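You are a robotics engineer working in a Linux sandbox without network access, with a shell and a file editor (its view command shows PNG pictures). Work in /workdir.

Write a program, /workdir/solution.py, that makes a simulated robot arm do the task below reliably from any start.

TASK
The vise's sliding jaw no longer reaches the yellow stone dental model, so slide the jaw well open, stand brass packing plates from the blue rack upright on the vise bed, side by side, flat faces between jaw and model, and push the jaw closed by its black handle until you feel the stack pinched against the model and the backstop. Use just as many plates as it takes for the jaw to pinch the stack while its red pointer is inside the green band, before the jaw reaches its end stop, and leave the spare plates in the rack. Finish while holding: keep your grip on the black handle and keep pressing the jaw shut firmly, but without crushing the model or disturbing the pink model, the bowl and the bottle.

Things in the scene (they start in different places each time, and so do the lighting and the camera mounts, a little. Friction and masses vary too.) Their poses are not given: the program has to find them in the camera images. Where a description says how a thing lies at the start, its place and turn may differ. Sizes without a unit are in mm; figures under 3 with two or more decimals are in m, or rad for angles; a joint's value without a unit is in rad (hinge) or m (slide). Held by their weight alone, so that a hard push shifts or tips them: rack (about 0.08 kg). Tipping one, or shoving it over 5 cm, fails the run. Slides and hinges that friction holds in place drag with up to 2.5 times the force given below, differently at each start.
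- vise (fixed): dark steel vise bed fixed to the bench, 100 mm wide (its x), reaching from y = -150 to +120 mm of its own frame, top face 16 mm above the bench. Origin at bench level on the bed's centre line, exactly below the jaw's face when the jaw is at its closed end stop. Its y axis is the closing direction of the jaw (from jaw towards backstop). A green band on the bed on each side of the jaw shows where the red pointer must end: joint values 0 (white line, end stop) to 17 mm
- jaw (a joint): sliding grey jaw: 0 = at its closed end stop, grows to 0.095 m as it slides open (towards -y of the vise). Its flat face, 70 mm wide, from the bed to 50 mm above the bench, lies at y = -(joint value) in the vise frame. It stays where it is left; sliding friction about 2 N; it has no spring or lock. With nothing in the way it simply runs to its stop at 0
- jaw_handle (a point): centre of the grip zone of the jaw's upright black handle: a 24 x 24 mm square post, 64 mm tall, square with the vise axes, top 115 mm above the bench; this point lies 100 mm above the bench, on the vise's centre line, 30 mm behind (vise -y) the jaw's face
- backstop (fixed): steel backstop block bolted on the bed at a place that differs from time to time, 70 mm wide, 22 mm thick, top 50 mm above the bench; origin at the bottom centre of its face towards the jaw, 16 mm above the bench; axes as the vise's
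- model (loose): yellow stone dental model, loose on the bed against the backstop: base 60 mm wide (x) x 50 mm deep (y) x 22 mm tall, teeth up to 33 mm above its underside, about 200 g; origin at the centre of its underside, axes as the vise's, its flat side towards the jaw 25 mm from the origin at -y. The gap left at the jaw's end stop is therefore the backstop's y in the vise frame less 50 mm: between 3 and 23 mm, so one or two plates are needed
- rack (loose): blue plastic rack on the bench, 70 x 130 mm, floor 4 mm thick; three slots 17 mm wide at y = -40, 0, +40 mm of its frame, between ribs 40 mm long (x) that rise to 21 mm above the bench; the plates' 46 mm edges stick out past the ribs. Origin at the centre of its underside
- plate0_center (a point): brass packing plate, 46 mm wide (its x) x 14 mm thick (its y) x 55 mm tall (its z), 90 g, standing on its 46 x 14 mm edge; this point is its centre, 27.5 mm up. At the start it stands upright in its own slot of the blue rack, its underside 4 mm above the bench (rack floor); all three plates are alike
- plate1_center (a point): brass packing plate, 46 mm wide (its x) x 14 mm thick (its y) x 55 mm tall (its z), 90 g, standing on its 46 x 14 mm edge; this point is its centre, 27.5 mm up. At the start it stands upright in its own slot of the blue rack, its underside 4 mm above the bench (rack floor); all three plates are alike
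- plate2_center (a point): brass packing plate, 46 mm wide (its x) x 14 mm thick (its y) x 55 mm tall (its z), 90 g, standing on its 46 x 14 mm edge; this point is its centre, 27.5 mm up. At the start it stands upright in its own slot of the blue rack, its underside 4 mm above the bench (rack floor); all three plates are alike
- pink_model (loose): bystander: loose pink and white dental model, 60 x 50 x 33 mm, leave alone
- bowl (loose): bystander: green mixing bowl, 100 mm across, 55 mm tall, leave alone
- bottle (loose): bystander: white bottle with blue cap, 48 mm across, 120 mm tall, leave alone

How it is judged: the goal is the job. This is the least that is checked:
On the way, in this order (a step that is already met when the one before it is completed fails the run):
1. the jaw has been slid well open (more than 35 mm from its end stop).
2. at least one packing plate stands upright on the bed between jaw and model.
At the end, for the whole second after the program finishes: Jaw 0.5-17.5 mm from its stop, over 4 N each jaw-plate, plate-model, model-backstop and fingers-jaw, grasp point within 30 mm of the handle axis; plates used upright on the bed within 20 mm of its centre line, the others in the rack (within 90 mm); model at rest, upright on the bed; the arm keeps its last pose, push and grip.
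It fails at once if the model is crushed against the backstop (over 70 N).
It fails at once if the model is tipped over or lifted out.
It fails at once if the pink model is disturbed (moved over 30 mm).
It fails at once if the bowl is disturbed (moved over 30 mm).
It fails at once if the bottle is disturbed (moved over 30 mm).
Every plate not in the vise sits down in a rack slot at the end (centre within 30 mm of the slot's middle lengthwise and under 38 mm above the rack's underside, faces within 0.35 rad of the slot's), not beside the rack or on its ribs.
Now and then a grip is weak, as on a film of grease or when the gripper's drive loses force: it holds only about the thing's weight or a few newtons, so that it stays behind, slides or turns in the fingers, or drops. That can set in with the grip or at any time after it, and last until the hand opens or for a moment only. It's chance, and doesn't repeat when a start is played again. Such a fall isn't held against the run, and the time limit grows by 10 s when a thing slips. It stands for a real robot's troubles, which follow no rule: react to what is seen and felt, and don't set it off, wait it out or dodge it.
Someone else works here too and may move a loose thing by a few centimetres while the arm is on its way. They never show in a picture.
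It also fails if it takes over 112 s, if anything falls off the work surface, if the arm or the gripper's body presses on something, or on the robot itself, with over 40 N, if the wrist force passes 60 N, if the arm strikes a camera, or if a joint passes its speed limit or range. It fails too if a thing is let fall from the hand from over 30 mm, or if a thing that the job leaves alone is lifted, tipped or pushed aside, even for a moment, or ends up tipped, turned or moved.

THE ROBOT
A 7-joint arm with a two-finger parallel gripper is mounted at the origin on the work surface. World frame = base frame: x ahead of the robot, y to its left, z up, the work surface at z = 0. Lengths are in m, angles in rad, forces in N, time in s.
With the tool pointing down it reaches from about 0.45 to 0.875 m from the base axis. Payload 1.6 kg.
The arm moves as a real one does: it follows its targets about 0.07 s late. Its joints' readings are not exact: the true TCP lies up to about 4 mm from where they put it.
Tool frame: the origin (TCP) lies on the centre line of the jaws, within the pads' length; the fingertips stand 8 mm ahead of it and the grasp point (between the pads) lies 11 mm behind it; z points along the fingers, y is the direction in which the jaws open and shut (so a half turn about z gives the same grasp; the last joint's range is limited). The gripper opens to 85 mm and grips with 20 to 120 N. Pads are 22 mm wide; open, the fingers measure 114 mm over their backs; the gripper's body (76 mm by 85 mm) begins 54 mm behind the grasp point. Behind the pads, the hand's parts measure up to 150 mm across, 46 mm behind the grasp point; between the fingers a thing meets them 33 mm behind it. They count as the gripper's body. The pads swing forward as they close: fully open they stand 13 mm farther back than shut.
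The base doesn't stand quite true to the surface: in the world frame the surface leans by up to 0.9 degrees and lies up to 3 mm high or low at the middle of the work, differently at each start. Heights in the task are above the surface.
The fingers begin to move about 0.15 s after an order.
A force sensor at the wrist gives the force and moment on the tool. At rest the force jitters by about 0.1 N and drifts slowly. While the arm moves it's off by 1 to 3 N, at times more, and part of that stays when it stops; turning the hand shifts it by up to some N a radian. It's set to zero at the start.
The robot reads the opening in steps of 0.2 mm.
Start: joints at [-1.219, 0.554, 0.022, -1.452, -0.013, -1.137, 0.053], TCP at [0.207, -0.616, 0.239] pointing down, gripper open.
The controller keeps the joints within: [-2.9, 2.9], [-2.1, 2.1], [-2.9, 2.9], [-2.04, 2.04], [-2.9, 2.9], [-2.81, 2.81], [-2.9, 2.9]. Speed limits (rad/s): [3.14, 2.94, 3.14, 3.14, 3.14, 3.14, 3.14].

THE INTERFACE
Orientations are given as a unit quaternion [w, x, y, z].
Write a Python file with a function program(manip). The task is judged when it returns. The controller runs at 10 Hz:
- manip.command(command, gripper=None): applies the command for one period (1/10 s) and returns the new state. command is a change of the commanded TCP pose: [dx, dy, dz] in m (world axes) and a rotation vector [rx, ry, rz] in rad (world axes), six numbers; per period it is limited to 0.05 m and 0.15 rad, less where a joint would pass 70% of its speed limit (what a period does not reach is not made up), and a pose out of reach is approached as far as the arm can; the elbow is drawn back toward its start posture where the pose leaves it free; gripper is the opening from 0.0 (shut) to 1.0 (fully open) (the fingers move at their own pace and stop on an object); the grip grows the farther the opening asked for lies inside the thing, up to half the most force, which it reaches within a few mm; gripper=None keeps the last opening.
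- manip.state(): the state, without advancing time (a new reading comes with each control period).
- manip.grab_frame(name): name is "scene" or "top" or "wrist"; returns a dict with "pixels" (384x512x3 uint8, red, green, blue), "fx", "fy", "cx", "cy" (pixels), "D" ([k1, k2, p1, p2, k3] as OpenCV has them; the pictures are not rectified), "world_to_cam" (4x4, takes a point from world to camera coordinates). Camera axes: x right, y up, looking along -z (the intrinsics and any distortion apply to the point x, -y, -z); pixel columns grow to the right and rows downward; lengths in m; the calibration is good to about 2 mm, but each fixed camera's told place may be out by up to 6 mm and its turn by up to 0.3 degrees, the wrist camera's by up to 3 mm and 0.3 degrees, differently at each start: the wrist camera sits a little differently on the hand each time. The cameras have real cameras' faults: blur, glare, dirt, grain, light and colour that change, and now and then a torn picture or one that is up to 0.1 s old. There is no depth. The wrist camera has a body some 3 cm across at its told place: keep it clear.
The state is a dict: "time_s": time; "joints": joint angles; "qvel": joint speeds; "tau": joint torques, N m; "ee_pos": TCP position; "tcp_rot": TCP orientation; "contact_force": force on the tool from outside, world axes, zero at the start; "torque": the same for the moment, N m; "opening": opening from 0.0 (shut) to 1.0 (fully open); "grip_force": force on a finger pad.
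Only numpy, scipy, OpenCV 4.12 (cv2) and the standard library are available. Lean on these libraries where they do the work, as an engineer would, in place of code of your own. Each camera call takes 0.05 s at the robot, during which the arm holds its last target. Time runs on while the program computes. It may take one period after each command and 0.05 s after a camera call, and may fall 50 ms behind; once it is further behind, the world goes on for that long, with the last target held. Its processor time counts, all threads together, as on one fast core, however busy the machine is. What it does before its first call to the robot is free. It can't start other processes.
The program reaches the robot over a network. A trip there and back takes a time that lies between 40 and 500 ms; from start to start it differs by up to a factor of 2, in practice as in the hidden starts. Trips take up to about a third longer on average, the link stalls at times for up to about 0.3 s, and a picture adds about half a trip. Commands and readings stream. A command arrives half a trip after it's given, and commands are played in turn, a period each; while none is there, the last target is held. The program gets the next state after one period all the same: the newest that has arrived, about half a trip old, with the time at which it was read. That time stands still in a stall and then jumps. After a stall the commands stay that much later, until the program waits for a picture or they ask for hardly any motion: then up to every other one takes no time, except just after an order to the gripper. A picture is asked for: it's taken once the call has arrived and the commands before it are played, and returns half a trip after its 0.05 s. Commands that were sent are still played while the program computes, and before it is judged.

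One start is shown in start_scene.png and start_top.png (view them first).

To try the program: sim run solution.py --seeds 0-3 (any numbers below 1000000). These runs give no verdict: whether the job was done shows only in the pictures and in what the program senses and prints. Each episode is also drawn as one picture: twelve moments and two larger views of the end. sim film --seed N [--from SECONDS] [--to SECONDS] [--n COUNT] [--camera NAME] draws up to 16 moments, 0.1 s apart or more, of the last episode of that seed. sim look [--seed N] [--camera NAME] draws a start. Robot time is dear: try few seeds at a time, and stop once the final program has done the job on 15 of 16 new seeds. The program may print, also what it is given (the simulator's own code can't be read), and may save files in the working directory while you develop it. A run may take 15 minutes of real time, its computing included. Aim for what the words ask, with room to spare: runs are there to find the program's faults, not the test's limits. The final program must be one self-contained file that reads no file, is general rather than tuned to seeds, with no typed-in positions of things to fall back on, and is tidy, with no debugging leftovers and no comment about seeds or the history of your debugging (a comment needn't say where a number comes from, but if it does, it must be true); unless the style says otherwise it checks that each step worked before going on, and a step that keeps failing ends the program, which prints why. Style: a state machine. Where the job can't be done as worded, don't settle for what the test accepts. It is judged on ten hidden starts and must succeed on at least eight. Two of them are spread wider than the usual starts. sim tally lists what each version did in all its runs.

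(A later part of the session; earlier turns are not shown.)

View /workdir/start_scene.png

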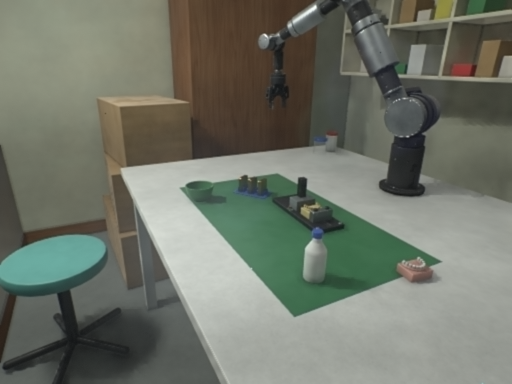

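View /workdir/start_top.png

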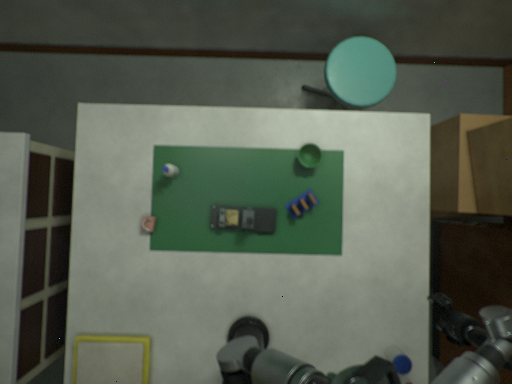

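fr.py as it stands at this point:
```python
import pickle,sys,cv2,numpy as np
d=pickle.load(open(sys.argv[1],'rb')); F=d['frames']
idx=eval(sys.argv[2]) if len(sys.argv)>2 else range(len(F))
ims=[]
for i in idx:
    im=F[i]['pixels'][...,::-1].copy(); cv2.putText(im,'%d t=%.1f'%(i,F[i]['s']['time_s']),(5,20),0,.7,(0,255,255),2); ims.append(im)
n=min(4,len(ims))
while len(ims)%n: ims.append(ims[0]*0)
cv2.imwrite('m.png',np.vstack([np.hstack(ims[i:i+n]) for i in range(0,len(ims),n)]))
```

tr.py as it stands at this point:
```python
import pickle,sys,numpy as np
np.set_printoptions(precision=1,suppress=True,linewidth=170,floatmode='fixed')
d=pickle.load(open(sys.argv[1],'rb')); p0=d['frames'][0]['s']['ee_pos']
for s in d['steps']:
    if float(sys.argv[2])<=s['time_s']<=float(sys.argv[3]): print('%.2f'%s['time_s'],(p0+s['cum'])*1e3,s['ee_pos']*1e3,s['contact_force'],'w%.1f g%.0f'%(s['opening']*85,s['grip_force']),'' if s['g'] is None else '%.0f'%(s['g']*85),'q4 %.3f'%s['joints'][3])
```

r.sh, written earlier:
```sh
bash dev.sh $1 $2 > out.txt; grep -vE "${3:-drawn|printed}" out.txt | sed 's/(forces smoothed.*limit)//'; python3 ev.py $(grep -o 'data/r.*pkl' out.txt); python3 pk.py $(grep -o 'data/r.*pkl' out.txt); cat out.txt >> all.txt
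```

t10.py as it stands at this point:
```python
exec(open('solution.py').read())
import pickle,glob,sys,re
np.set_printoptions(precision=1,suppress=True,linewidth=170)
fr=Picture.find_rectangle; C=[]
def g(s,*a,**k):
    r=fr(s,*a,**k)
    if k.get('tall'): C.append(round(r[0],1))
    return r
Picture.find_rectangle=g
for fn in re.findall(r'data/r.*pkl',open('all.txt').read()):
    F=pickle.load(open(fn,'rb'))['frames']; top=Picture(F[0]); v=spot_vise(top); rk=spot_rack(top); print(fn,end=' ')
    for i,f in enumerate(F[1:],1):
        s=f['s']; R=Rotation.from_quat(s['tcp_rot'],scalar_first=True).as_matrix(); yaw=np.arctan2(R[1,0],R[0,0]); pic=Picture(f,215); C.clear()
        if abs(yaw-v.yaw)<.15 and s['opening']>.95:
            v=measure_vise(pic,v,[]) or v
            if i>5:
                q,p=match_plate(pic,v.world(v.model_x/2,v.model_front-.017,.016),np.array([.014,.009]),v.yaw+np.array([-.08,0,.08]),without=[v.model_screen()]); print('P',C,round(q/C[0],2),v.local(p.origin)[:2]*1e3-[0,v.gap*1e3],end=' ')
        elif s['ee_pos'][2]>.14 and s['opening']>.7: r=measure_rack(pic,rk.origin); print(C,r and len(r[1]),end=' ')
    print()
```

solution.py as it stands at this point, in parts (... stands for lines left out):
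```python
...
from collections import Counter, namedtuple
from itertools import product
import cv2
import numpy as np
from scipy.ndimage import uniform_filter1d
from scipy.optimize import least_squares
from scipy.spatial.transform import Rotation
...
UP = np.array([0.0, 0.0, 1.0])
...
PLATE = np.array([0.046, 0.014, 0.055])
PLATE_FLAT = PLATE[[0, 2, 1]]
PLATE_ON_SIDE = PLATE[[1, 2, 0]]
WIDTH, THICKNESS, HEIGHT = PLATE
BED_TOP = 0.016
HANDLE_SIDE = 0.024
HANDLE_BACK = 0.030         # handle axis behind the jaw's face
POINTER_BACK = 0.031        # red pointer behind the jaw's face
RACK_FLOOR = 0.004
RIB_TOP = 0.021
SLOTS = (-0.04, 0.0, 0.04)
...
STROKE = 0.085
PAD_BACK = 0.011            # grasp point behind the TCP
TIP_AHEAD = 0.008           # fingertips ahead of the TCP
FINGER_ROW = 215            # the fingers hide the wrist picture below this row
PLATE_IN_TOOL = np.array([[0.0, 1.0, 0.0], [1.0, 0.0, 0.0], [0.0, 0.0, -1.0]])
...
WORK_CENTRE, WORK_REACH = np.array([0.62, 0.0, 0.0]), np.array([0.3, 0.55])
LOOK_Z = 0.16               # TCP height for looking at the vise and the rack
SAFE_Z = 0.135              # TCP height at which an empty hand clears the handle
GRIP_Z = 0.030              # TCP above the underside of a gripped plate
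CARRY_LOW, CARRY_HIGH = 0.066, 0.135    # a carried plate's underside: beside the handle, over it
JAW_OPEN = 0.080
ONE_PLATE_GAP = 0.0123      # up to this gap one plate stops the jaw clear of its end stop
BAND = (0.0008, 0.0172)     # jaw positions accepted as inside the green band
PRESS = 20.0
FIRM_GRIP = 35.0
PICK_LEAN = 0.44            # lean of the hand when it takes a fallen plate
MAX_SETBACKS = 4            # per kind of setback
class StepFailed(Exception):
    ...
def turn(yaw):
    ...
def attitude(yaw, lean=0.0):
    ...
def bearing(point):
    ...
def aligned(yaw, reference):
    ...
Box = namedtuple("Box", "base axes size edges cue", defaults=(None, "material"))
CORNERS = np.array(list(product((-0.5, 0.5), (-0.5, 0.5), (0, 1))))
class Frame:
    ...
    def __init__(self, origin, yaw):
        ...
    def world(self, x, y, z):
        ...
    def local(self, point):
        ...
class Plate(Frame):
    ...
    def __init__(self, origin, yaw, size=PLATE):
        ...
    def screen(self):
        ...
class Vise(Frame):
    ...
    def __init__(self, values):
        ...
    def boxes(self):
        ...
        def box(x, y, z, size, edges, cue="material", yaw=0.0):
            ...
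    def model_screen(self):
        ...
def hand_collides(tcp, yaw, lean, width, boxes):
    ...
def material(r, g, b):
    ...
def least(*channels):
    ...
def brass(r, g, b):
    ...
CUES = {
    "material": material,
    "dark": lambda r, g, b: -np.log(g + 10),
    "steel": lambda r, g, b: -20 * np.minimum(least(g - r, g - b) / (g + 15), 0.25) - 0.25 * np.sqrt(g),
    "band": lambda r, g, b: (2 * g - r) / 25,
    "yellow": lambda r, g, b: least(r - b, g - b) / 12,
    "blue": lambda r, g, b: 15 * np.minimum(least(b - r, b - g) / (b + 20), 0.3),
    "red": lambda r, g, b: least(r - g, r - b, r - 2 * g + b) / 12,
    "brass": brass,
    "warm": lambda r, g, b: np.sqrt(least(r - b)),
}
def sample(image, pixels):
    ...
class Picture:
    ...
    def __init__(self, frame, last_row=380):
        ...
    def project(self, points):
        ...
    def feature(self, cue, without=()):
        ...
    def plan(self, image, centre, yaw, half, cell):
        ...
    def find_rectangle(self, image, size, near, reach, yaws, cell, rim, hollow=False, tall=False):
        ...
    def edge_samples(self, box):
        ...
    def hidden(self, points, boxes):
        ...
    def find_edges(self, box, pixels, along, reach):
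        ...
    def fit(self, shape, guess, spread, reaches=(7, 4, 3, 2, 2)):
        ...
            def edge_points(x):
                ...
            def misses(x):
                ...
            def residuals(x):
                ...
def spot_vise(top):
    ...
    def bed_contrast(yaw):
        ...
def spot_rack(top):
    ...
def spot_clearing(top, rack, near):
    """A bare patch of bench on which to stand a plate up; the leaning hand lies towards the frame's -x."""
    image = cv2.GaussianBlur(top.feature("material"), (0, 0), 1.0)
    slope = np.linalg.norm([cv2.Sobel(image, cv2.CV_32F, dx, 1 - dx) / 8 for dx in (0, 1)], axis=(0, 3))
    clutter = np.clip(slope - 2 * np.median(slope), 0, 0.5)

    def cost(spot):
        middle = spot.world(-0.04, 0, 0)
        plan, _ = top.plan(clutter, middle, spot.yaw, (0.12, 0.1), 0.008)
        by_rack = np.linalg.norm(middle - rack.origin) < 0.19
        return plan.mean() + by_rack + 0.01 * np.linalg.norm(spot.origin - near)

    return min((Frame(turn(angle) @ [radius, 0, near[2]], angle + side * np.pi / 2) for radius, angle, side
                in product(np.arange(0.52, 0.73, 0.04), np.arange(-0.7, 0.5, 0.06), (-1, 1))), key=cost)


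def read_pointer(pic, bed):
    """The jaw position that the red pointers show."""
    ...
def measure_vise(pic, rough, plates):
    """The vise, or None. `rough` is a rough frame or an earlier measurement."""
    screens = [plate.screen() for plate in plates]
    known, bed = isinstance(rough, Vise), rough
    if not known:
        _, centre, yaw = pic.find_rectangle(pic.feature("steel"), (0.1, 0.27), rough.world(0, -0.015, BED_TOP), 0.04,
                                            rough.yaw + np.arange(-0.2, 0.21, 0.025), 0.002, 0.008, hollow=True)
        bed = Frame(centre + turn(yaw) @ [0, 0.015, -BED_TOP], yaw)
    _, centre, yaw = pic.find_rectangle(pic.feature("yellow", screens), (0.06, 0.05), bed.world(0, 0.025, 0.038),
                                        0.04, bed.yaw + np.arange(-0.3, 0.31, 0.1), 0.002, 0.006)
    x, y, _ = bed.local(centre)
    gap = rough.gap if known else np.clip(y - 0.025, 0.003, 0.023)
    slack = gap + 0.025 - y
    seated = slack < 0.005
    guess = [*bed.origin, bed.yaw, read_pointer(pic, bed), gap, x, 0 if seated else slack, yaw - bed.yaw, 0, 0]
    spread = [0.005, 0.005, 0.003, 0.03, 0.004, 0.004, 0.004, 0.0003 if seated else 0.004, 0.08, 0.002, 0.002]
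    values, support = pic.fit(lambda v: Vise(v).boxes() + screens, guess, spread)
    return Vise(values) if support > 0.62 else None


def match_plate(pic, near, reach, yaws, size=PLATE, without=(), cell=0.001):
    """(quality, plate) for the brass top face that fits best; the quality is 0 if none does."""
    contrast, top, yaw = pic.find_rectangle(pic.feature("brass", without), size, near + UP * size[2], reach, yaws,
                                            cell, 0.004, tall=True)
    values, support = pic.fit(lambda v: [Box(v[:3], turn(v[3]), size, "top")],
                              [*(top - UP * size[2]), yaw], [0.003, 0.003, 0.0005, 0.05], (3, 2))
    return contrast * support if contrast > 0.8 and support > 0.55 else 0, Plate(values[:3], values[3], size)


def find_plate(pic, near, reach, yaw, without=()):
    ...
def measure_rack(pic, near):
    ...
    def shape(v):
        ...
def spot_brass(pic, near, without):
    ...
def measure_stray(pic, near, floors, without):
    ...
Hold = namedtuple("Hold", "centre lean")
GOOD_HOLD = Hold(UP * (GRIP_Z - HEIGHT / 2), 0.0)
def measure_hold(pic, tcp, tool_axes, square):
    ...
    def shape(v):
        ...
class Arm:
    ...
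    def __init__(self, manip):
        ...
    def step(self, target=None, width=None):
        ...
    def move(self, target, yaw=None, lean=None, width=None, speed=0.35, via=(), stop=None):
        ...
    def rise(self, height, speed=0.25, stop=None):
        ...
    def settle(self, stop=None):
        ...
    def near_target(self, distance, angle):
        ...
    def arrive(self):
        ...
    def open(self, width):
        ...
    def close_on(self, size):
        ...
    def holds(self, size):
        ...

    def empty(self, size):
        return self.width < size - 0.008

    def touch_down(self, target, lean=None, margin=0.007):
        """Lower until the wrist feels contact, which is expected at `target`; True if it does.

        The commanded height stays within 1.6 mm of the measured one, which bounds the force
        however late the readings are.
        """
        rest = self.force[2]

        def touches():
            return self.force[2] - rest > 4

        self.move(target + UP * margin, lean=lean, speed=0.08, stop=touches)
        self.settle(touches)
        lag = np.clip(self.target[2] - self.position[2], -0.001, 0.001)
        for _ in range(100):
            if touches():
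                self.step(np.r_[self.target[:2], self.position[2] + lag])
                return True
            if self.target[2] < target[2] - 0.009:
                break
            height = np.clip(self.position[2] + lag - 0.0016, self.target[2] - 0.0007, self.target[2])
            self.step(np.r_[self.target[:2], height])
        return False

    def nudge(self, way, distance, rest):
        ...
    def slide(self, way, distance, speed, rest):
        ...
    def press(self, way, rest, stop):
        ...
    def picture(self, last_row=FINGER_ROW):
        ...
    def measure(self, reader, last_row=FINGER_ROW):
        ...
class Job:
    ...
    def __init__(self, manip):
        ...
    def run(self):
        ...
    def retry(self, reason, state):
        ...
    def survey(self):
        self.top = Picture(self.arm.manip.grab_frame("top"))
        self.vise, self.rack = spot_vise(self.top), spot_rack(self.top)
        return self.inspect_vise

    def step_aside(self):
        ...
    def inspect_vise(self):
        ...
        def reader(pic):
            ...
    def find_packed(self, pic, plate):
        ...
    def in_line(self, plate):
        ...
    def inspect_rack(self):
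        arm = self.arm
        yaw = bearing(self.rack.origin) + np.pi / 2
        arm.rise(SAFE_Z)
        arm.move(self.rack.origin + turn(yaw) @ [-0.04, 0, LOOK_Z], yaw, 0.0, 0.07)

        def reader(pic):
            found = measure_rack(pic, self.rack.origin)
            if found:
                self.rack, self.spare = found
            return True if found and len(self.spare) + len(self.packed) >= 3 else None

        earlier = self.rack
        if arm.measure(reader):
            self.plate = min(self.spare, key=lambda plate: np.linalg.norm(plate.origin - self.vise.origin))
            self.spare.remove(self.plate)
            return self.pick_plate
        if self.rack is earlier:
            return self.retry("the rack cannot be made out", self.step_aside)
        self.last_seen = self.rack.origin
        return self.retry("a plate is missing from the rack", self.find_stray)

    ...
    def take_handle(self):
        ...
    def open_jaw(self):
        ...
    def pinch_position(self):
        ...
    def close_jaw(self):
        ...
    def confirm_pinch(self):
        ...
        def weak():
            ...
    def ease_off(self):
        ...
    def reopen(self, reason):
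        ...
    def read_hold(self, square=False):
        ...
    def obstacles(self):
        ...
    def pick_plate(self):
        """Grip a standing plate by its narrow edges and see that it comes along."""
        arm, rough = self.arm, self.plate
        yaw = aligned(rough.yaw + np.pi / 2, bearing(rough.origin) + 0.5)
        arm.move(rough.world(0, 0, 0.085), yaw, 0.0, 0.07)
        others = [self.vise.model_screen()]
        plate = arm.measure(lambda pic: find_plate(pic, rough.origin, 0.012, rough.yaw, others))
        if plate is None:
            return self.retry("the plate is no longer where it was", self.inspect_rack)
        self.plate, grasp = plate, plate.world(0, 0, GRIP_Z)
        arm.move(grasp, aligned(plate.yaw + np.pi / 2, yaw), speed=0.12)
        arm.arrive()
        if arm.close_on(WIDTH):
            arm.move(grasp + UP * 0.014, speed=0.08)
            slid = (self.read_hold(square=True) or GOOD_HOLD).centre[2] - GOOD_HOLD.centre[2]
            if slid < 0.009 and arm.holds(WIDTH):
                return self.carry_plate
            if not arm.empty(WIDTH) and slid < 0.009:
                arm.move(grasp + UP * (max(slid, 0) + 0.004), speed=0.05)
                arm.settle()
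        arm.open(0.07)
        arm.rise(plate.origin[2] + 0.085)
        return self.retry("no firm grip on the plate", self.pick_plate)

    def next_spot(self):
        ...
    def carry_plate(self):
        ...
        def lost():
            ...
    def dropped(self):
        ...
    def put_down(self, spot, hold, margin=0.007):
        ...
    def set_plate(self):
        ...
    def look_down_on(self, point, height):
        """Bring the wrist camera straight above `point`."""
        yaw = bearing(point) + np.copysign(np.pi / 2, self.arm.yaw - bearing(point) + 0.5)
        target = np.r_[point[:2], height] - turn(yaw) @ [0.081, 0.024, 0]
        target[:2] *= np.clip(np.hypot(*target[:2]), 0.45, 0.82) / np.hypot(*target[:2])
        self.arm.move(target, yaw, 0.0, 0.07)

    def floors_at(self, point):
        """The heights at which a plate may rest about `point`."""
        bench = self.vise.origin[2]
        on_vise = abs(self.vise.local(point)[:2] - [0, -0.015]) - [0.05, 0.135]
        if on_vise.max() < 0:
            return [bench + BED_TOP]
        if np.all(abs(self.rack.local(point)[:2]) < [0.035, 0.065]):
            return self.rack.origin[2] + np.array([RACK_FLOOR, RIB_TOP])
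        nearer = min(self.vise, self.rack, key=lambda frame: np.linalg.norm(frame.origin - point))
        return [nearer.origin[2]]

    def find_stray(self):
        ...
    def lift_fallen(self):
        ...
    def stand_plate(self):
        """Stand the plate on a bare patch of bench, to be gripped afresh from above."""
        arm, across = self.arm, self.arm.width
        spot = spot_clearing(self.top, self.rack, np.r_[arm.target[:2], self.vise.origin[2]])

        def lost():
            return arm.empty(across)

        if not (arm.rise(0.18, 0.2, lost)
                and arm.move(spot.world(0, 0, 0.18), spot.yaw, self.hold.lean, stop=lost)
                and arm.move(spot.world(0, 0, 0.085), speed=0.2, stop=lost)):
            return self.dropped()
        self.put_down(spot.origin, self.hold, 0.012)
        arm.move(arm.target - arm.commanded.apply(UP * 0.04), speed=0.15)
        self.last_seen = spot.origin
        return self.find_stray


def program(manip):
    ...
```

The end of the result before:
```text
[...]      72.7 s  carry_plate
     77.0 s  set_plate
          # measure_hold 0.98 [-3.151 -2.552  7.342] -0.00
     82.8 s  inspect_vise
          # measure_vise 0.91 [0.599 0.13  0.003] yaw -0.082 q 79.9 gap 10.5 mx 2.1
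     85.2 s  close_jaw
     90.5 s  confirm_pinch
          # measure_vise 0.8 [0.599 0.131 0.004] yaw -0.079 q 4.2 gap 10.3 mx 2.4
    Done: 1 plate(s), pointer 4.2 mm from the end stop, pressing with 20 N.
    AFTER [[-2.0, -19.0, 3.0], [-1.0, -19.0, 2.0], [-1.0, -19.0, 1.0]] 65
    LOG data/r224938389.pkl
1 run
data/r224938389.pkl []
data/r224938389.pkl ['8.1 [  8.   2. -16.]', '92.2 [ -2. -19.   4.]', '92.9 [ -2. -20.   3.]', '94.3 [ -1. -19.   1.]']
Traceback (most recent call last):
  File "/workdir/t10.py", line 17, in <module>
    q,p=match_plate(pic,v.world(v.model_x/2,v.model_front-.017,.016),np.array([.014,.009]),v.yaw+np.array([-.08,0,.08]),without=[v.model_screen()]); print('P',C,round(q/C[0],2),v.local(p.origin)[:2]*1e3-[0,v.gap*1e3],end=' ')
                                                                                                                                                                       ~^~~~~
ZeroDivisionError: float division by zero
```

```bash
cd /workdir; python3 fr.py data/r224938389.pkl '[6,7,8,9,10,11,12,26,27,28,29,30][:8]'; sim film --seed 17 --from 18 --to 43 --n 16 --camera scene; python3 tr.py data/r224938389.pkl 24 42 | awk 'NR%3==0'; sed -i 's/round(q\/C\[0\],2)/round(q\/(C[0]+1e-9),2)/' t10.py; python3 t10.py
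```

View /workdir/m.png

```text
picture: /workdir/pics/part_0_17.png
24.21 [519.2  79.2 154.1] [522.0  69.1 151.9] [-0.0 -2.1 -0.2] w30.1 g0 30 q4 -1.590
24.51 [518.3  82.8 150.6] [518.8  81.6 154.9] [-0.1 -0.8  0.3] w30.1 g0  q4 -1.518
24.82 [518.3  82.8 103.5] [519.2  83.7 143.3] [-0.4 -0.9  1.8] w30.1 g0  q4 -1.521
25.10 [518.3  82.8  56.4] [518.0  83.0  91.2] [0.1 0.1 0.9] w30.1 g0  q4 -1.554
25.40 [518.3  82.8  42.0] [517.5  82.6  52.5] [-0.8 -0.6 -0.1] w30.1 g0  q4 -1.571
25.72 [518.3  82.8  32.0] [518.6  83.0  37.6] [-0.3 -0.6  0.9] w30.1 g0  q4 -1.579
26.00 [518.3  82.8  32.0] [517.8  82.6  31.5] [-0.4 -0.6  0.4] w30.1 g0 0 q4 -1.583
26.32 [518.3  82.8  32.0] [518.4  82.8  32.6] [ 0.1 -0.3  1.3] w12.7 g61 0 q4 -1.587
26.62 [518.3  82.8  43.0] [518.3  82.8  32.6] [-0.1 -0.5  0.0] w12.7 g61  q4 -1.591
26.92 [518.3  82.8  87.7] [517.1  82.5  52.6] [-0.9  0.4 -1.2] w12.7 g61  q4 -1.592
27.21 [518.3  82.8 141.6] [518.2  82.8 102.4] [-1.0 -1.0 -0.4] w12.7 g61  q4 -1.577
27.52 [518.3  82.8 177.1] [518.4  82.8 155.9] [-0.2 -0.4  0.3] w12.7 g61  q4 -1.549
27.82 [518.9  72.1 180.1] [518.4  82.8 180.4] [-0.4 -0.1  0.1] w12.7 g61  q4 -1.532
28.12 [521.9  21.5 180.3] [519.4  63.5 179.0] [-0.4 -0.1 -0.5] w12.7 g61  q4 -1.584
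28.43 [526.7 -58.9 180.7] [523.5   1.1 180.4] [-1.2  0.3 -1.5] w12.7 g61  q4 -1.714
28.72 [ 532.5 -156.4  181.1] [528.0 -83.6 181.8] [ 0.2 -0.3 -0.1] w12.7 g61  q4 -1.831
29.02 [ 538.5 -258.2  181.6] [ 533.2 -186.0  183.2] [-0.7  1.1 -0.1] w12.7 g61  q4 -1.854
29.29 [ 544.0 -351.5  182.0] [ 538.0 -277.3  183.6] [-0.5  1.1 -1.1] w12.7 g61  q4 -1.752
29.62 [ 548.3 -423.4  182.3] [ 539.6 -357.5  176.2] [-1.5 -0.0 -4.4] w12.7 g61  q4 -1.582
29.90 [ 550.5 -461.1  182.5] [ 547.6 -415.0  183.8] [-1.1 -1.1 -0.9] w12.7 g61  q4 -1.386
30.22 [ 550.7 -463.8  167.6] [ 550.3 -458.6  182.6] [-0.0 -0.9 -0.8] w12.7 g61  q4 -1.220
30.52 [ 550.7 -463.8  117.5] [ 551.5 -463.9  172.5] [ 0.4 -0.6  0.3] w12.7 g61  q4 -1.203
30.82 [ 550.7 -463.8   87.5] [ 550.4 -463.1  118.6] [ 0.8 -0.8 -1.5] w12.7 g61  q4 -1.206
31.11 [ 548.6 -466.4   72.2] [ 550.3 -463.1   87.3] [ 0.1 -0.2 -1.7] w12.7 g61  q4 -1.201
31.42 [ 546.4 -468.9   56.9] [ 548.9 -466.7   75.2] [ 0.1  0.0 -1.6] w12.7 g61  q4 -1.193
31.72 [ 546.4 -468.9   56.9] [ 546.1 -468.6   56.6] [ 0.0 -0.5 -1.5] w12.7 g61  q4 -1.185
32.02 [ 546.4 -468.9   55.5] [ 546.6 -469.5   57.1] [-0.0 -0.4 -0.8] w12.7 g61  q4 -1.185
32.32 [ 546.4 -468.9   55.5] [ 546.5 -469.5   57.0] [ 0.1  0.0 -1.0] w12.7 g61  q4 -1.187
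32.62 [ 546.4 -468.9   55.0] [ 546.4 -469.0   56.1] [ 0.1 -0.3 -1.1] w12.7 g61  q4 -1.189
32.92 [ 546.4 -468.9   54.5] [ 546.4 -469.0   55.6] [ 0.2 -0.3 -1.1] w12.7 g61  q4 -1.190
33.22 [ 546.4 -468.9   53.7] [ 546.4 -469.0   55.0] [ 0.2 -0.3 -0.9] w12.7 g61  q4 -1.192
33.52 [ 546.4 -468.9   53.1] [ 546.4 -468.9   54.2] [ 0.1 -0.3 -1.0] w12.7 g61  q4 -1.192
33.82 [ 546.4 -468.9   52.7] [ 546.4 -469.0   53.7] [ 0.1 -0.4 -1.0] w12.7 g61  q4 -1.193
34.12 [ 546.4 -468.9   51.8] [ 546.4 -468.9   53.1] [ 0.3 -0.3 -0.9] w12.7 g61  q4 -1.194
34.42 [ 546.4 -468.9   51.2] [ 546.4 -468.9   52.3] [ 0.1 -0.2 -0.8] w12.7 g61  q4 -1.194
34.71 [ 546.4 -468.9   50.8] [ 546.4 -469.0   51.8] [ 0.1 -0.1 -1.0] w12.7 g61  q4 -1.194
35.02 [ 546.4 -468.9   49.9] [ 546.4 -468.9   51.2] [ 0.0 -0.4 -1.0] w12.7 g61  q4 -1.195
35.32 [ 546.4 -468.9   49.4] [ 546.4 -469.0   50.3] [-0.0 -0.3 -0.9] w12.7 g61  q4 -1.195
35.62 [ 546.4 -468.9   48.9] [ 546.4 -469.0   50.0] [ 0.0 -0.2 -0.8] w12.7 g61  q4 -1.195
35.92 [ 546.4 -468.9   47.9] [ 546.4 -469.0   49.2] [-0.1 -0.2 -0.8] w12.7 g61  q4 -1.195
36.22 [ 546.4 -468.9   47.0] [ 546.4 -468.9   48.2] [ 0.0 -0.1 -1.0] w12.7 g61  q4 -1.195
36.52 [ 546.4 -468.9   46.3] [ 546.3 -468.9   47.3] [ 0.0 -0.2 -0.9] w12.7 g61  q4 -1.195
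36.83 [ 546.4 -468.9   45.4] [ 546.3 -468.8   46.4] [-0.0  0.1 -0.9] w12.7 g61  q4 -1.195
37.12 [ 546.4 -468.9   44.6] [ 546.3 -468.7   45.5] [ 0.0 -0.0 -0.9] w12.7 g61  q4 -1.195
37.42 [ 546.4 -468.9   43.6] [ 546.2 -468.6   44.5] [ 0.0 -0.1 -1.1] w12.7 g61  q4 -1.195
37.71 [ 546.4 -468.9   42.6] [ 546.3 -468.9   43.8] [-0.0 -0.0 -0.8] w12.7 g61  q4 -1.194
38.02 [ 546.4 -468.9   41.8] [ 546.4 -468.9   42.9] [ 0.0 -0.2 -1.0] w12.7 g61  q4 -1.194
38.31 [ 546.4 -468.9   40.9] [ 546.4 -468.9   42.0] [ 0.1 -0.2 -0.9] w12.7 g61  q4 -1.194
38.62 [ 546.4 -468.9   40.1] [ 546.4 -468.9   41.1] [-0.0 -0.2 -1.0] w12.7 g61  q4 -1.193
38.92 [ 546.4 -468.9   39.3] [ 546.4 -468.9   40.2] [-0.1  0.1 -0.9] w12.7 g61  q4 -1.193
39.23 [ 546.4 -468.9   38.4] [ 546.4 -469.0   39.4] [ 0.1 -0.1 -0.8] w12.7 g61  q4 -1.193
39.49 [ 546.4 -468.9   37.6] [ 546.4 -469.0   38.7] [ 0.2 -0.0 -0.8] w12.7 g61  q4 -1.192
39.82 [ 546.4 -468.9   36.7] [ 546.4 -469.0   37.9] [ 0.2 -0.0 -0.7] w12.7 g61  q4 -1.192
40.12 [ 546.4 -468.9   36.2] [ 546.4 -469.0   37.0] [-0.0 -0.1 -0.8] w12.7 g61  q4 -1.191
40.40 [ 546.4 -468.9   35.7] [ 546.4 -468.9   36.5] [-0.0 -0.1 -0.8] w12.7 g61 66 q4 -1.191
40.71 [ 546.4 -468.9   35.7] [ 546.5 -468.8   36.2] [ 0.1 -0.3  0.0] w34.8 g0 66 q4 -1.191
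41.01 [ 546.4 -468.9   35.7] [ 546.3 -469.1   36.1] [0.1 0.0 0.1] w66.0 g0 66 q4 -1.191
41.31 [ 531.3 -486.8   46.7] [ 545.7 -469.9   36.4] [0.4 0.2 0.1] w66.0 g0  q4 -1.190
41.62 [ 523.1 -496.6   52.7] [ 528.2 -491.3   49.8] [ 0.0 -0.1  0.5] w66.0 g0 70 q4 -1.156
41.92 [ 523.1 -496.6   52.7] [ 522.6 -497.6   53.4] [ 0.1  0.1 -0.2] w69.8 g0 70 q4 -1.146
data/r22435302.pkl [5.0, 5.4, 5.4] 3 
data/r22435088.pkl [4.2, 4.9, 5.3] 3 P [4.9] 0.98 [  0.5 -16.7] 
data/r22436356.pkl [4.8, 4.8, 4.4] 3 [0.0, 5.0, 2.7] 2 P [0.0] 0.0 [  0.  -79.7] 
data/r22436594.pkl [2.5, 2.0, 1.8] 3 [2.3, 1.8, 0.0] 2 
data/r22438281.pkl [4.8, 5.7, 6.4] 3 P [7.0] 0.99 [ -2.  -12.6] 
data/r22439282.pkl [4.2, 4.3, 3.0] 3 [0.0, 4.0, 4.5] 2 P [6.0] 1.01 [ -1.7 -14.2] P [6.1] 0.99 [ -1.8 -14.3] P [6.0] 1.0 [ -1.8 -14.2] P [6.1] 0.99 [ -1.8 -14.3] 
data/r22438884.pkl [7.4, 7.7, 7.8] 3 P [6.6] 0.93 [ -2.2 -10.1] 
data/r22439993.pkl [4.3, 4.0, 3.5] 3 [0.0, 4.3, 3.6] 2 P [5.5] 1.0 [ -2.7 -14.3] 
data/r224731476.pkl [6.3, 6.3, 4.1] 3 P [4.5] 0.92 [  2.1 -13.6] 
data/r224762470.pkl [6.0, 5.8, 5.8] 3 [5.9, 5.6, 0.0] 2 P [6.5] 1.0 [  0.9 -15.6] 
data/r224757000.pkl [7.6, 7.6, 7.4] 3 [] None P [6.6] 1.0 [ -1.6 -12.6] [7.4, 7.3, 0.0] 2 P [6.6] 1.0 [ -1.7 -12.5] 
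data/r224736931.pkl [6.4, 6.7, 4.3] 3 P [5.2] 0.74 [ -0.2 -11.7] 
data/r224761808.pkl [5.7, 7.1, 1.6] 3 [6.9, 6.1, 4.3] 3 P [7.5] 0.83 [ -5.4 -12.7] 
data/r224767051.pkl [5.2, 5.4, 5.3] 3 P [7.5] 1.0 [  0.5 -15.9] 
data/r224800621.pkl [3.7, 3.4, 3.4] 3 [0.0, 3.3, 3.2] 2 P [0.0] 0.0 [-20.2 -80.4] 
data/r224807664.pkl [4.2, 6.1, 6.3] 3 [0.0, 4.8, 5.9] 2 P [3.5] 0.99 [ -1.6 -11.6] 
data/r224938389.pkl [5.5, 5.4, 5.2] 3 [] None [0.0, 1.0, 3.4] 1 [6.1, 5.8, 0.0] 2 [5.9, 5.9, 0.0] 2 [5.9, 5.5, 0.0] 2 [4.8, 5.8, 0.0] 2 [6.0, 5.6, 0.0] 2 [5.7, 5.8, 0.0] 2 [5.6, 5.5, 0.0] 2 [4.7, 5.5, 0.0] 2 P [8.4] 1.0 [  1.7 -15.7]
```

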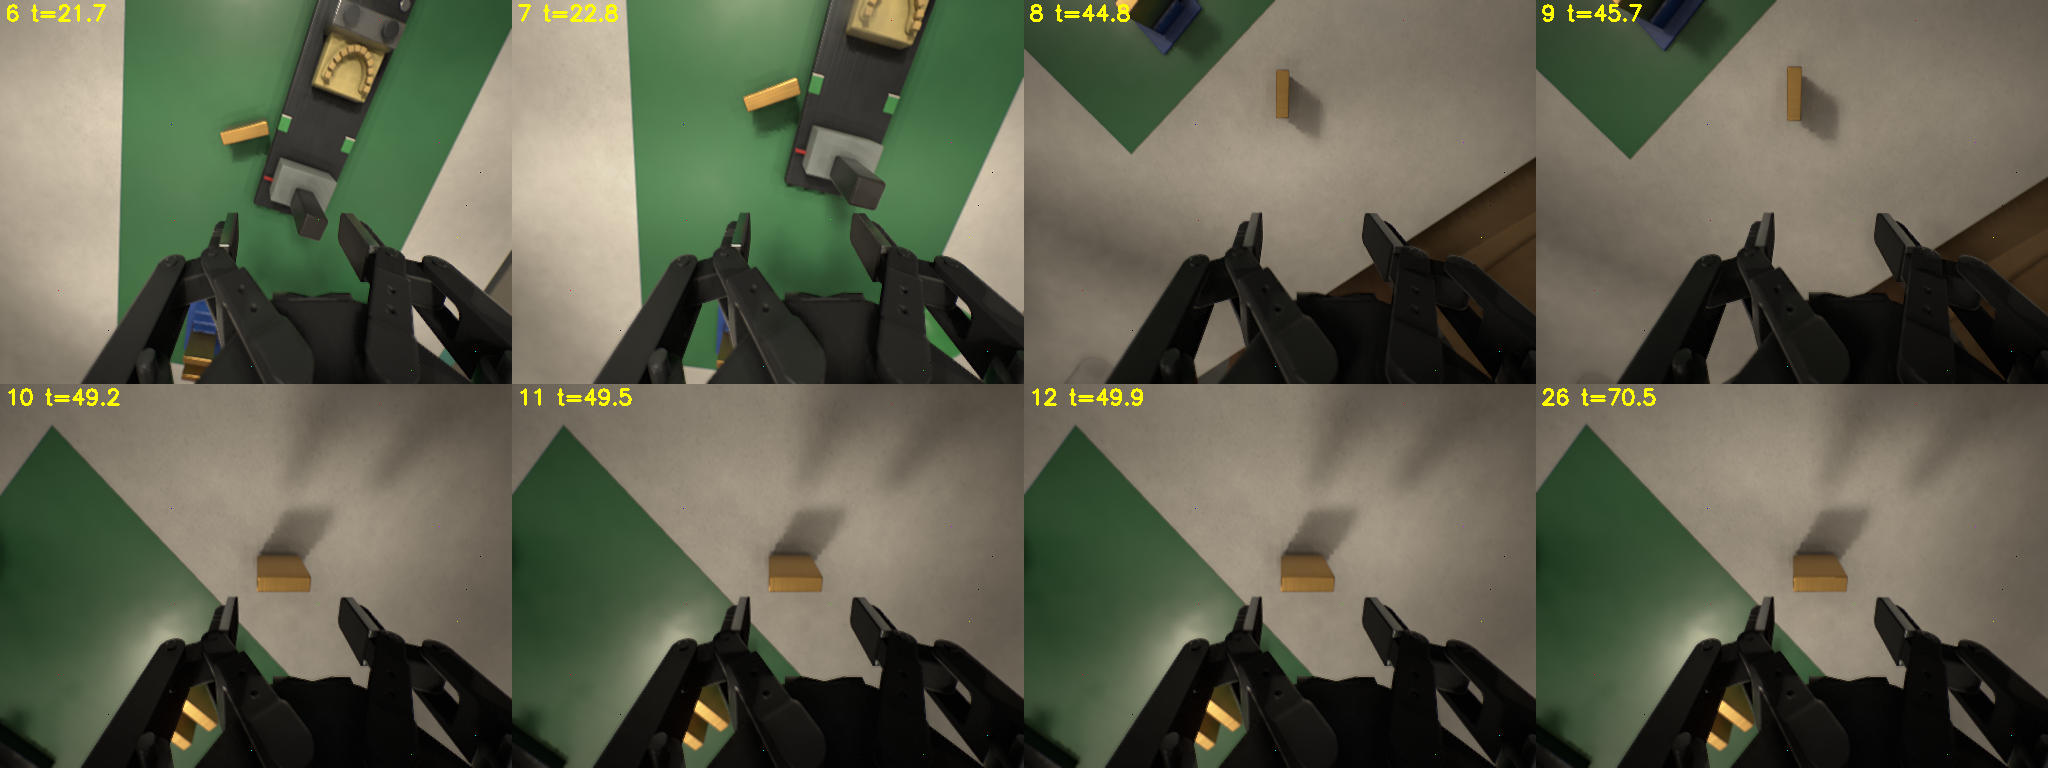

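```bash
cd /workdir; python3 - <<'E'
s=open('solution.py').read()
def rep(a,b):
    global s
    assert s.count(a)==1,(a,s.count(a)); s=s.replace(a,b)
rep('''    values, support = pic.fit(lambda v: [Box(v[:3], turn(v[3]), size, "top")],
                              [*(top - UP * size[2]), yaw], [0.003, 0.003, 0.0005, 0.05], (3, 2))
''','''    fits = []
    for edges in ("top", "outline"):    # on a pale ground the plate's sides look just like its top
        fits.append(pic.fit(lambda v: [Box(v[:3], turn(v[3]), size, edges)],
                            [*(top - UP * size[2]), yaw], [0.003, 0.003, 0.0005, 0.05], (3, 2)))
        if fits[-1][1] > 0.7 or contrast < 0.8:
            break
    values, support = max(fits, key=lambda fit: fit[1])
''')
rep('''bed.world(0, 0.025, 0.038),
                                        0.04, bed.yaw''','''bed.world(0, 0.03, 0.038),
                                        np.array([0.04, 0.024]), bed.yaw''')
rep("+ 0.01 * np.linalg.norm(spot.origin - near)","+ 0.03 * np.linalg.norm(spot.origin - near)")
rep("np.arange(-0.7, 0.5, 0.06)","np.arange(-0.55, 0.5, 0.05)")
rep("within 1.6 mm","within 2 mm")
rep('''        lag = np.clip(self.target[2] - self.position[2], -0.001, 0.001)
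''','')
rep("self.position[2] + lag])","self.position[2]])")
rep("self.position[2] + lag - 0.0016","self.position[2] - 0.002")
rep('''        self.put_down(spot.origin, self.hold, 0.012)
        arm.move(arm.target - arm.commanded.apply(UP * 0.04), speed=0.15)
        self.last_seen = spot.origin
        return self.find_stray
''','''        self.put_down(spot.origin, self.hold, 0.009)
        arm.move(arm.target - arm.commanded.apply(UP * 0.04), speed=0.15)
        arm.rise(0.1)
        self.plate = Plate(spot.origin, spot.yaw + (np.pi / 2 if across > WIDTH / 2 else 0))
        return self.pick_plate
''')
rep('''np.r_[arm.target[:2], self.vise.origin[2]])
''','''arm.target * [1, 1, 0])
        spot.origin[2] = self.bench_at(spot.origin)
''')
rep("[radius, 0, near[2]]","[radius, 0, 0]")
rep('''    def floors_at(self, point):''','''    def bench_at(self, point):
        """The bench's height about `point`, from those measured under the vise and the rack."""
        known = np.array([self.vise.origin, self.rack.origin])
        return np.average(known[:, 2], weights=1 / (np.linalg.norm(known - point, axis=1) ** 2 + 1e-6))

    def floors_at(self, point):''')
rep('''        bench = self.vise.origin[2]
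        on_vise = abs(self.vise.local(point)[:2] - [0, -0.015]) - [0.05, 0.135]
        if on_vise.max() < 0:
            return [bench + BED_TOP]
''','''        if np.all(abs(self.vise.local(point)[:2] - [0, -0.015]) < [0.05, 0.135]):
            return [self.vise.origin[2] + BED_TOP]
''')
rep('''        nearer = min(self.vise, self.rack, key=lambda frame: np.linalg.norm(frame.origin - point))
        return [nearer.origin[2]]
''','''        return [self.bench_at(point)]
''')
rep('''        self.last_seen = self.rack.origin
        return self.retry("a plate is missing''','''        return self.retry("a plate is missing''')
rep('''        self.vise, self.rack = spot_vise(self.top), spot_rack(self.top)
''','''        self.vise, self.rack = spot_vise(self.top), spot_rack(self.top)
        self.last_seen = self.rack.origin
''')
rep('''        if plate is None:
            return self.retry("the plate is no''','''        if plate is None:
            self.last_seen = rough.origin
            return self.retry("the plate is no''')
open('solution.py','w').write(s)
E
cat > t11.py <<'E'
exec(open('solution.py').read())
import pickle,re
ims=[]
for fn in re.findall(r'data/r.*pkl',open('all.txt').read())[:16]:
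    F=pickle.load(open(fn,'rb'))['frames']; top=Picture(F[0]); v=spot_vise(top); rk=spot_rack(top); c=spot_clearing(top,rk,(v.origin+rk.origin)/2)
    im=F[0]['pixels'][...,::-1].copy(); cv2.polylines(im,[top.project(np.array([c.world(x,y,0) for x,y in ((.08,.1),(.08,-.1),(-.16,-.1),(-.16,.1))])).astype('i4')],1,(0,0,255)); cv2.circle(im,tuple(top.project(c.origin).astype(int)),2,(0,0,255)); ims.append(im[100:330,100:450])
cv2.imwrite('m.png',np.vstack([np.hstack(ims[i:i+4]) for i in range(0,16,4)]))
E
python3 t11.py
for p in "12 7" "16 12" "5 15" "8 23" "10 27"; do set -- $p; (cat hookdrop.py; echo WHEN=$2) > hk.py; bash r.sh $1 hk.py 'drawn|printed|# measure_(vise|rack) [01[]|survey|1 run'; done
```

View /workdir/m.png

```text
seed 12: ran (73.18 s, 0.83 s of it while the program computed)
  peaks : {'wrist_N': 19.44, 'joint_speed': 0.7}
      0.0 s  inspect_vise
      5.0 s  open_jaw
      9.1 s  inspect_vise
     11.0 s  inspect_rack
     13.8 s  pick_plate
          # measure_hold 1.0 [ 0.381 -2.066  3.162] -0.00
     17.8 s  carry_plate
          FORCED DROP
             setback: the plate slipped out of the hand
     19.2 s  find_stray
          # spot_brass [ 0.602 -0.172  0.   ]
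          # measure_stray [ 0.606 -0.173  0.005] 0.79 [0.046 0.055 0.014]
     23.2 s  lift_fallen
     32.1 s  stand_plate
          # spot_clearing [ 0.639 -0.032  0.   ] -1.62
     42.9 s  pick_plate
          # measure_hold 0.87 [ 0.615 -2.106  1.292] -0.00
     52.4 s  carry_plate
     55.1 s  set_plate
          # measure_hold 0.97 [-0.865 -2.199  3.12 ] 0.00
     59.6 s  inspect_vise
     62.2 s  close_jaw
     67.5 s  confirm_pinch
    Done: 1 plate(s), pointer 6.7 mm from the end stop, pressing with 19 N.
    AFTER [[-5.0, -19.0, -1.0], [-5.0, -19.0, -1.0], [-5.0, -19.0, -1.0]] 62
    LOG data/r225051841.pkl
data/r225051841.pkl []
data/r225051841.pkl ['32.0 [-1. -0. 19.]', '58.6 [-2.  0. 13.]', '66.4 [  3.  -4. -15.]', '69.5 [ -6. -19.  -0.]', '71.5 [ -5. -19.  -1.]', '71.7 [ -5. -19.  -1.]']
seed 16: ran (65.07 s, 0.77 s of it while the program computed)
  peaks : {'wrist_N': 18.36, 'joint_speed': 0.63}
      0.0 s  inspect_vise
      4.5 s  open_jaw
      8.7 s  inspect_vise
     10.6 s  inspect_rack
     13.1 s  pick_plate
          # find_plate None 0.74
          # measure_hold 0.96 [-0.32  -2.257  4.889] -0.00
     16.9 s  carry_plate
          FORCED DROP
             setback: the plate slipped out of the hand
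     18.7 s  find_stray
          # spot_brass [ 0.758 -0.094  0.   ]
          # measure_stray [ 0.761 -0.092  0.005] 1.73 [0.046 0.055 0.014]
     22.7 s  lift_fallen
     29.8 s  stand_plate
          # spot_clearing [ 0.514 -0.078  0.   ] 1.42
     40.2 s  pick_plate
          # measure_hold 0.91 [ 0.84  -2.153  2.616] -0.00
     44.6 s  carry_plate
     47.1 s  set_plate
          # measure_hold 1.0 [-0.077 -2.304  4.015] -0.00
     52.0 s  inspect_vise
     54.5 s  close_jaw
     59.5 s  confirm_pinch
    Done: 1 plate(s), pointer 10.0 mm from the end stop, pressing with 18 N.
    AFTER [[-3.0, -17.0, -2.0], [-3.0, -17.0, -2.0], [-3.0, -17.0, -1.0]] 63
    LOG data/r225103459.pkl
data/r225103459.pkl []
data/r225103459.pkl ['7.0 [-2.  6. 11.]', '43.7 [-0.  3. 14.]', '61.5 [ -3. -17.  -2.]', '63.2 [ -3. -17.  -2.]', '63.6 [ -3. -17.  -1.]']
seed 5: ran (62.88 s, 0.78 s of it while the program computed)
  peaks : {'wrist_N': 25.4, 'joint_speed': 0.63}
      0.0 s  inspect_vise
      4.7 s  open_jaw
      8.8 s  inspect_vise
     10.7 s  inspect_rack
     13.5 s  pick_plate
          # measure_hold 0.93 [-0.657 -1.178  4.557] -0.00
     17.4 s  carry_plate
          FORCED DROP
             setback: the plate slipped out of the hand
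     19.6 s  find_stray
          # spot_brass [ 0.618 -0.015  0.   ]
          # measure_stray [ 0.617 -0.002 -0.003] 1.85 [0.014 0.055 0.046]
     23.6 s  lift_fallen
     27.4 s  stand_plate
          # spot_clearing [0.64 0.   0.  ] -1.57
     36.6 s  pick_plate
          # measure_hold 0.91 [-1.545 -0.599  4.375] 0.00
     42.2 s  carry_plate
     45.3 s  set_plate
          # measure_hold 0.9 [-2.022 -1.458  5.464] 0.00
     49.6 s  inspect_vise
     52.0 s  close_jaw
     57.2 s  confirm_pinch
    Done: 1 plate(s), pointer 4.4 mm from the end stop, pressing with 21 N.
    AFTER [[-1.0, -22.0, 5.0], [-3.0, -22.0, 12.0], [-4.0, -23.0, 11.0]] 67
    LOG data/r225153615.pkl
data/r225153615.pkl []
data/r225153615.pkl ['8.4 [  4.   3. -16.]', '48.5 [-2. -2. 14.]', '59.0 [ -1. -19.   3.]', '60.5 [ -3. -22.  12.]', '61.4 [ -4. -23.  11.]']
seed 8: ran (76.81 s, 0.82 s of it while the program computed)
  peaks : {'wrist_N': 24.62, 'joint_speed': 0.7}
      0.0 s  inspect_vise
      5.0 s  open_jaw
      9.4 s  inspect_vise
     11.6 s  inspect_rack
     14.4 s  pick_plate
          # measure_hold 0.98 [-0.233 -2.935  3.102] -0.00
     18.6 s  carry_plate
          FORCED DROP
             setback: the plate slipped out of the hand
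     21.8 s  find_stray
          # spot_brass [0.444 0.188 0.   ]
          # measure_stray [0.44  0.188 0.   ] 1.97 [0.046 0.055 0.014]
     25.9 s  lift_fallen
     33.8 s  stand_plate
          # spot_clearing [ 0.62  -0.158  0.   ] -1.82
     45.5 s  pick_plate
          # measure_hold 1.0 [-1.335 -2.82   4.198] -0.00
     54.9 s  carry_plate
     58.0 s  set_plate
          # measure_hold 1.0 [-1.633 -2.676  4.061] -0.00
     63.1 s  inspect_vise
     65.8 s  close_jaw
     71.4 s  confirm_pinch
    Done: 1 plate(s), pointer 3.0 mm from the end stop, pressing with 21 N.
    AFTER [[4.0, -21.0, -4.0], [5.0, -23.0, -4.0], [5.0, -24.0, -4.0]] 61
    LOG data/r225213172.pkl
data/r225213172.pkl []
data/r225213172.pkl ['8.1 [-5.  4. 15.]', '32.7 [-1.  1. 12.]', '62.0 [-3.  1. 18.]', '73.1 [  3. -20.  -3.]', '74.8 [  5. -24.  -5.]', '75.2 [  5. -24.  -4.]']
seed 10: ran (52.52 s, 1.32 s of it while the program computed)
  peaks : {'wrist_N': 23.13, 'joint_speed': 0.49}
      0.0 s  inspect_vise
      5.1 s  open_jaw
      9.4 s  inspect_vise
     11.4 s  inspect_rack
     14.2 s  pick_plate
          # measure_hold 0.98 [-0.67  -3.746  4.403] -0.00
     18.3 s  carry_plate
          FORCED DROP
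     21.6 s  set_plate
          # measure_hold 0.43 None
          # measure_hold 0.48 None
          # measure_hold 0.4 None
             setback: the plate slipped out of the hand
     23.5 s  find_stray
          # spot_brass [0.675 0.187 0.   ]
          # measure_stray [0.676 0.185 0.015] 2.82 [0.046 0.014 0.055]
     28.5 s  pick_plate
          # measure_hold 0.96 [ 0.505 -3.638  1.338] 0.00
     32.4 s  carry_plate
     34.5 s  set_plate
          # measure_hold 1.0 [ 0.001 -3.794  2.938] 0.00
     39.3 s  inspect_vise
     41.9 s  close_jaw
     47.3 s  confirm_pinch
    Done: 1 plate(s), pointer 8.8 mm from the end stop, pressing with 20 N.
    AFTER [[-7.0, -20.0, 10.0], [-7.0, -20.0, 9.0], [-7.0, -20.0, 9.0]] 62
    LOG data/r225256618.pkl
data/r225256618.pkl []
data/r225256618.pkl ['7.2 [-5.  1. 22.]', '38.2 [-1. -0. 12.]', '48.8 [ -6. -19.  12.]', '49.6 [ -7. -20.  11.]', '51.0 [ -7. -20.   9.]']
```

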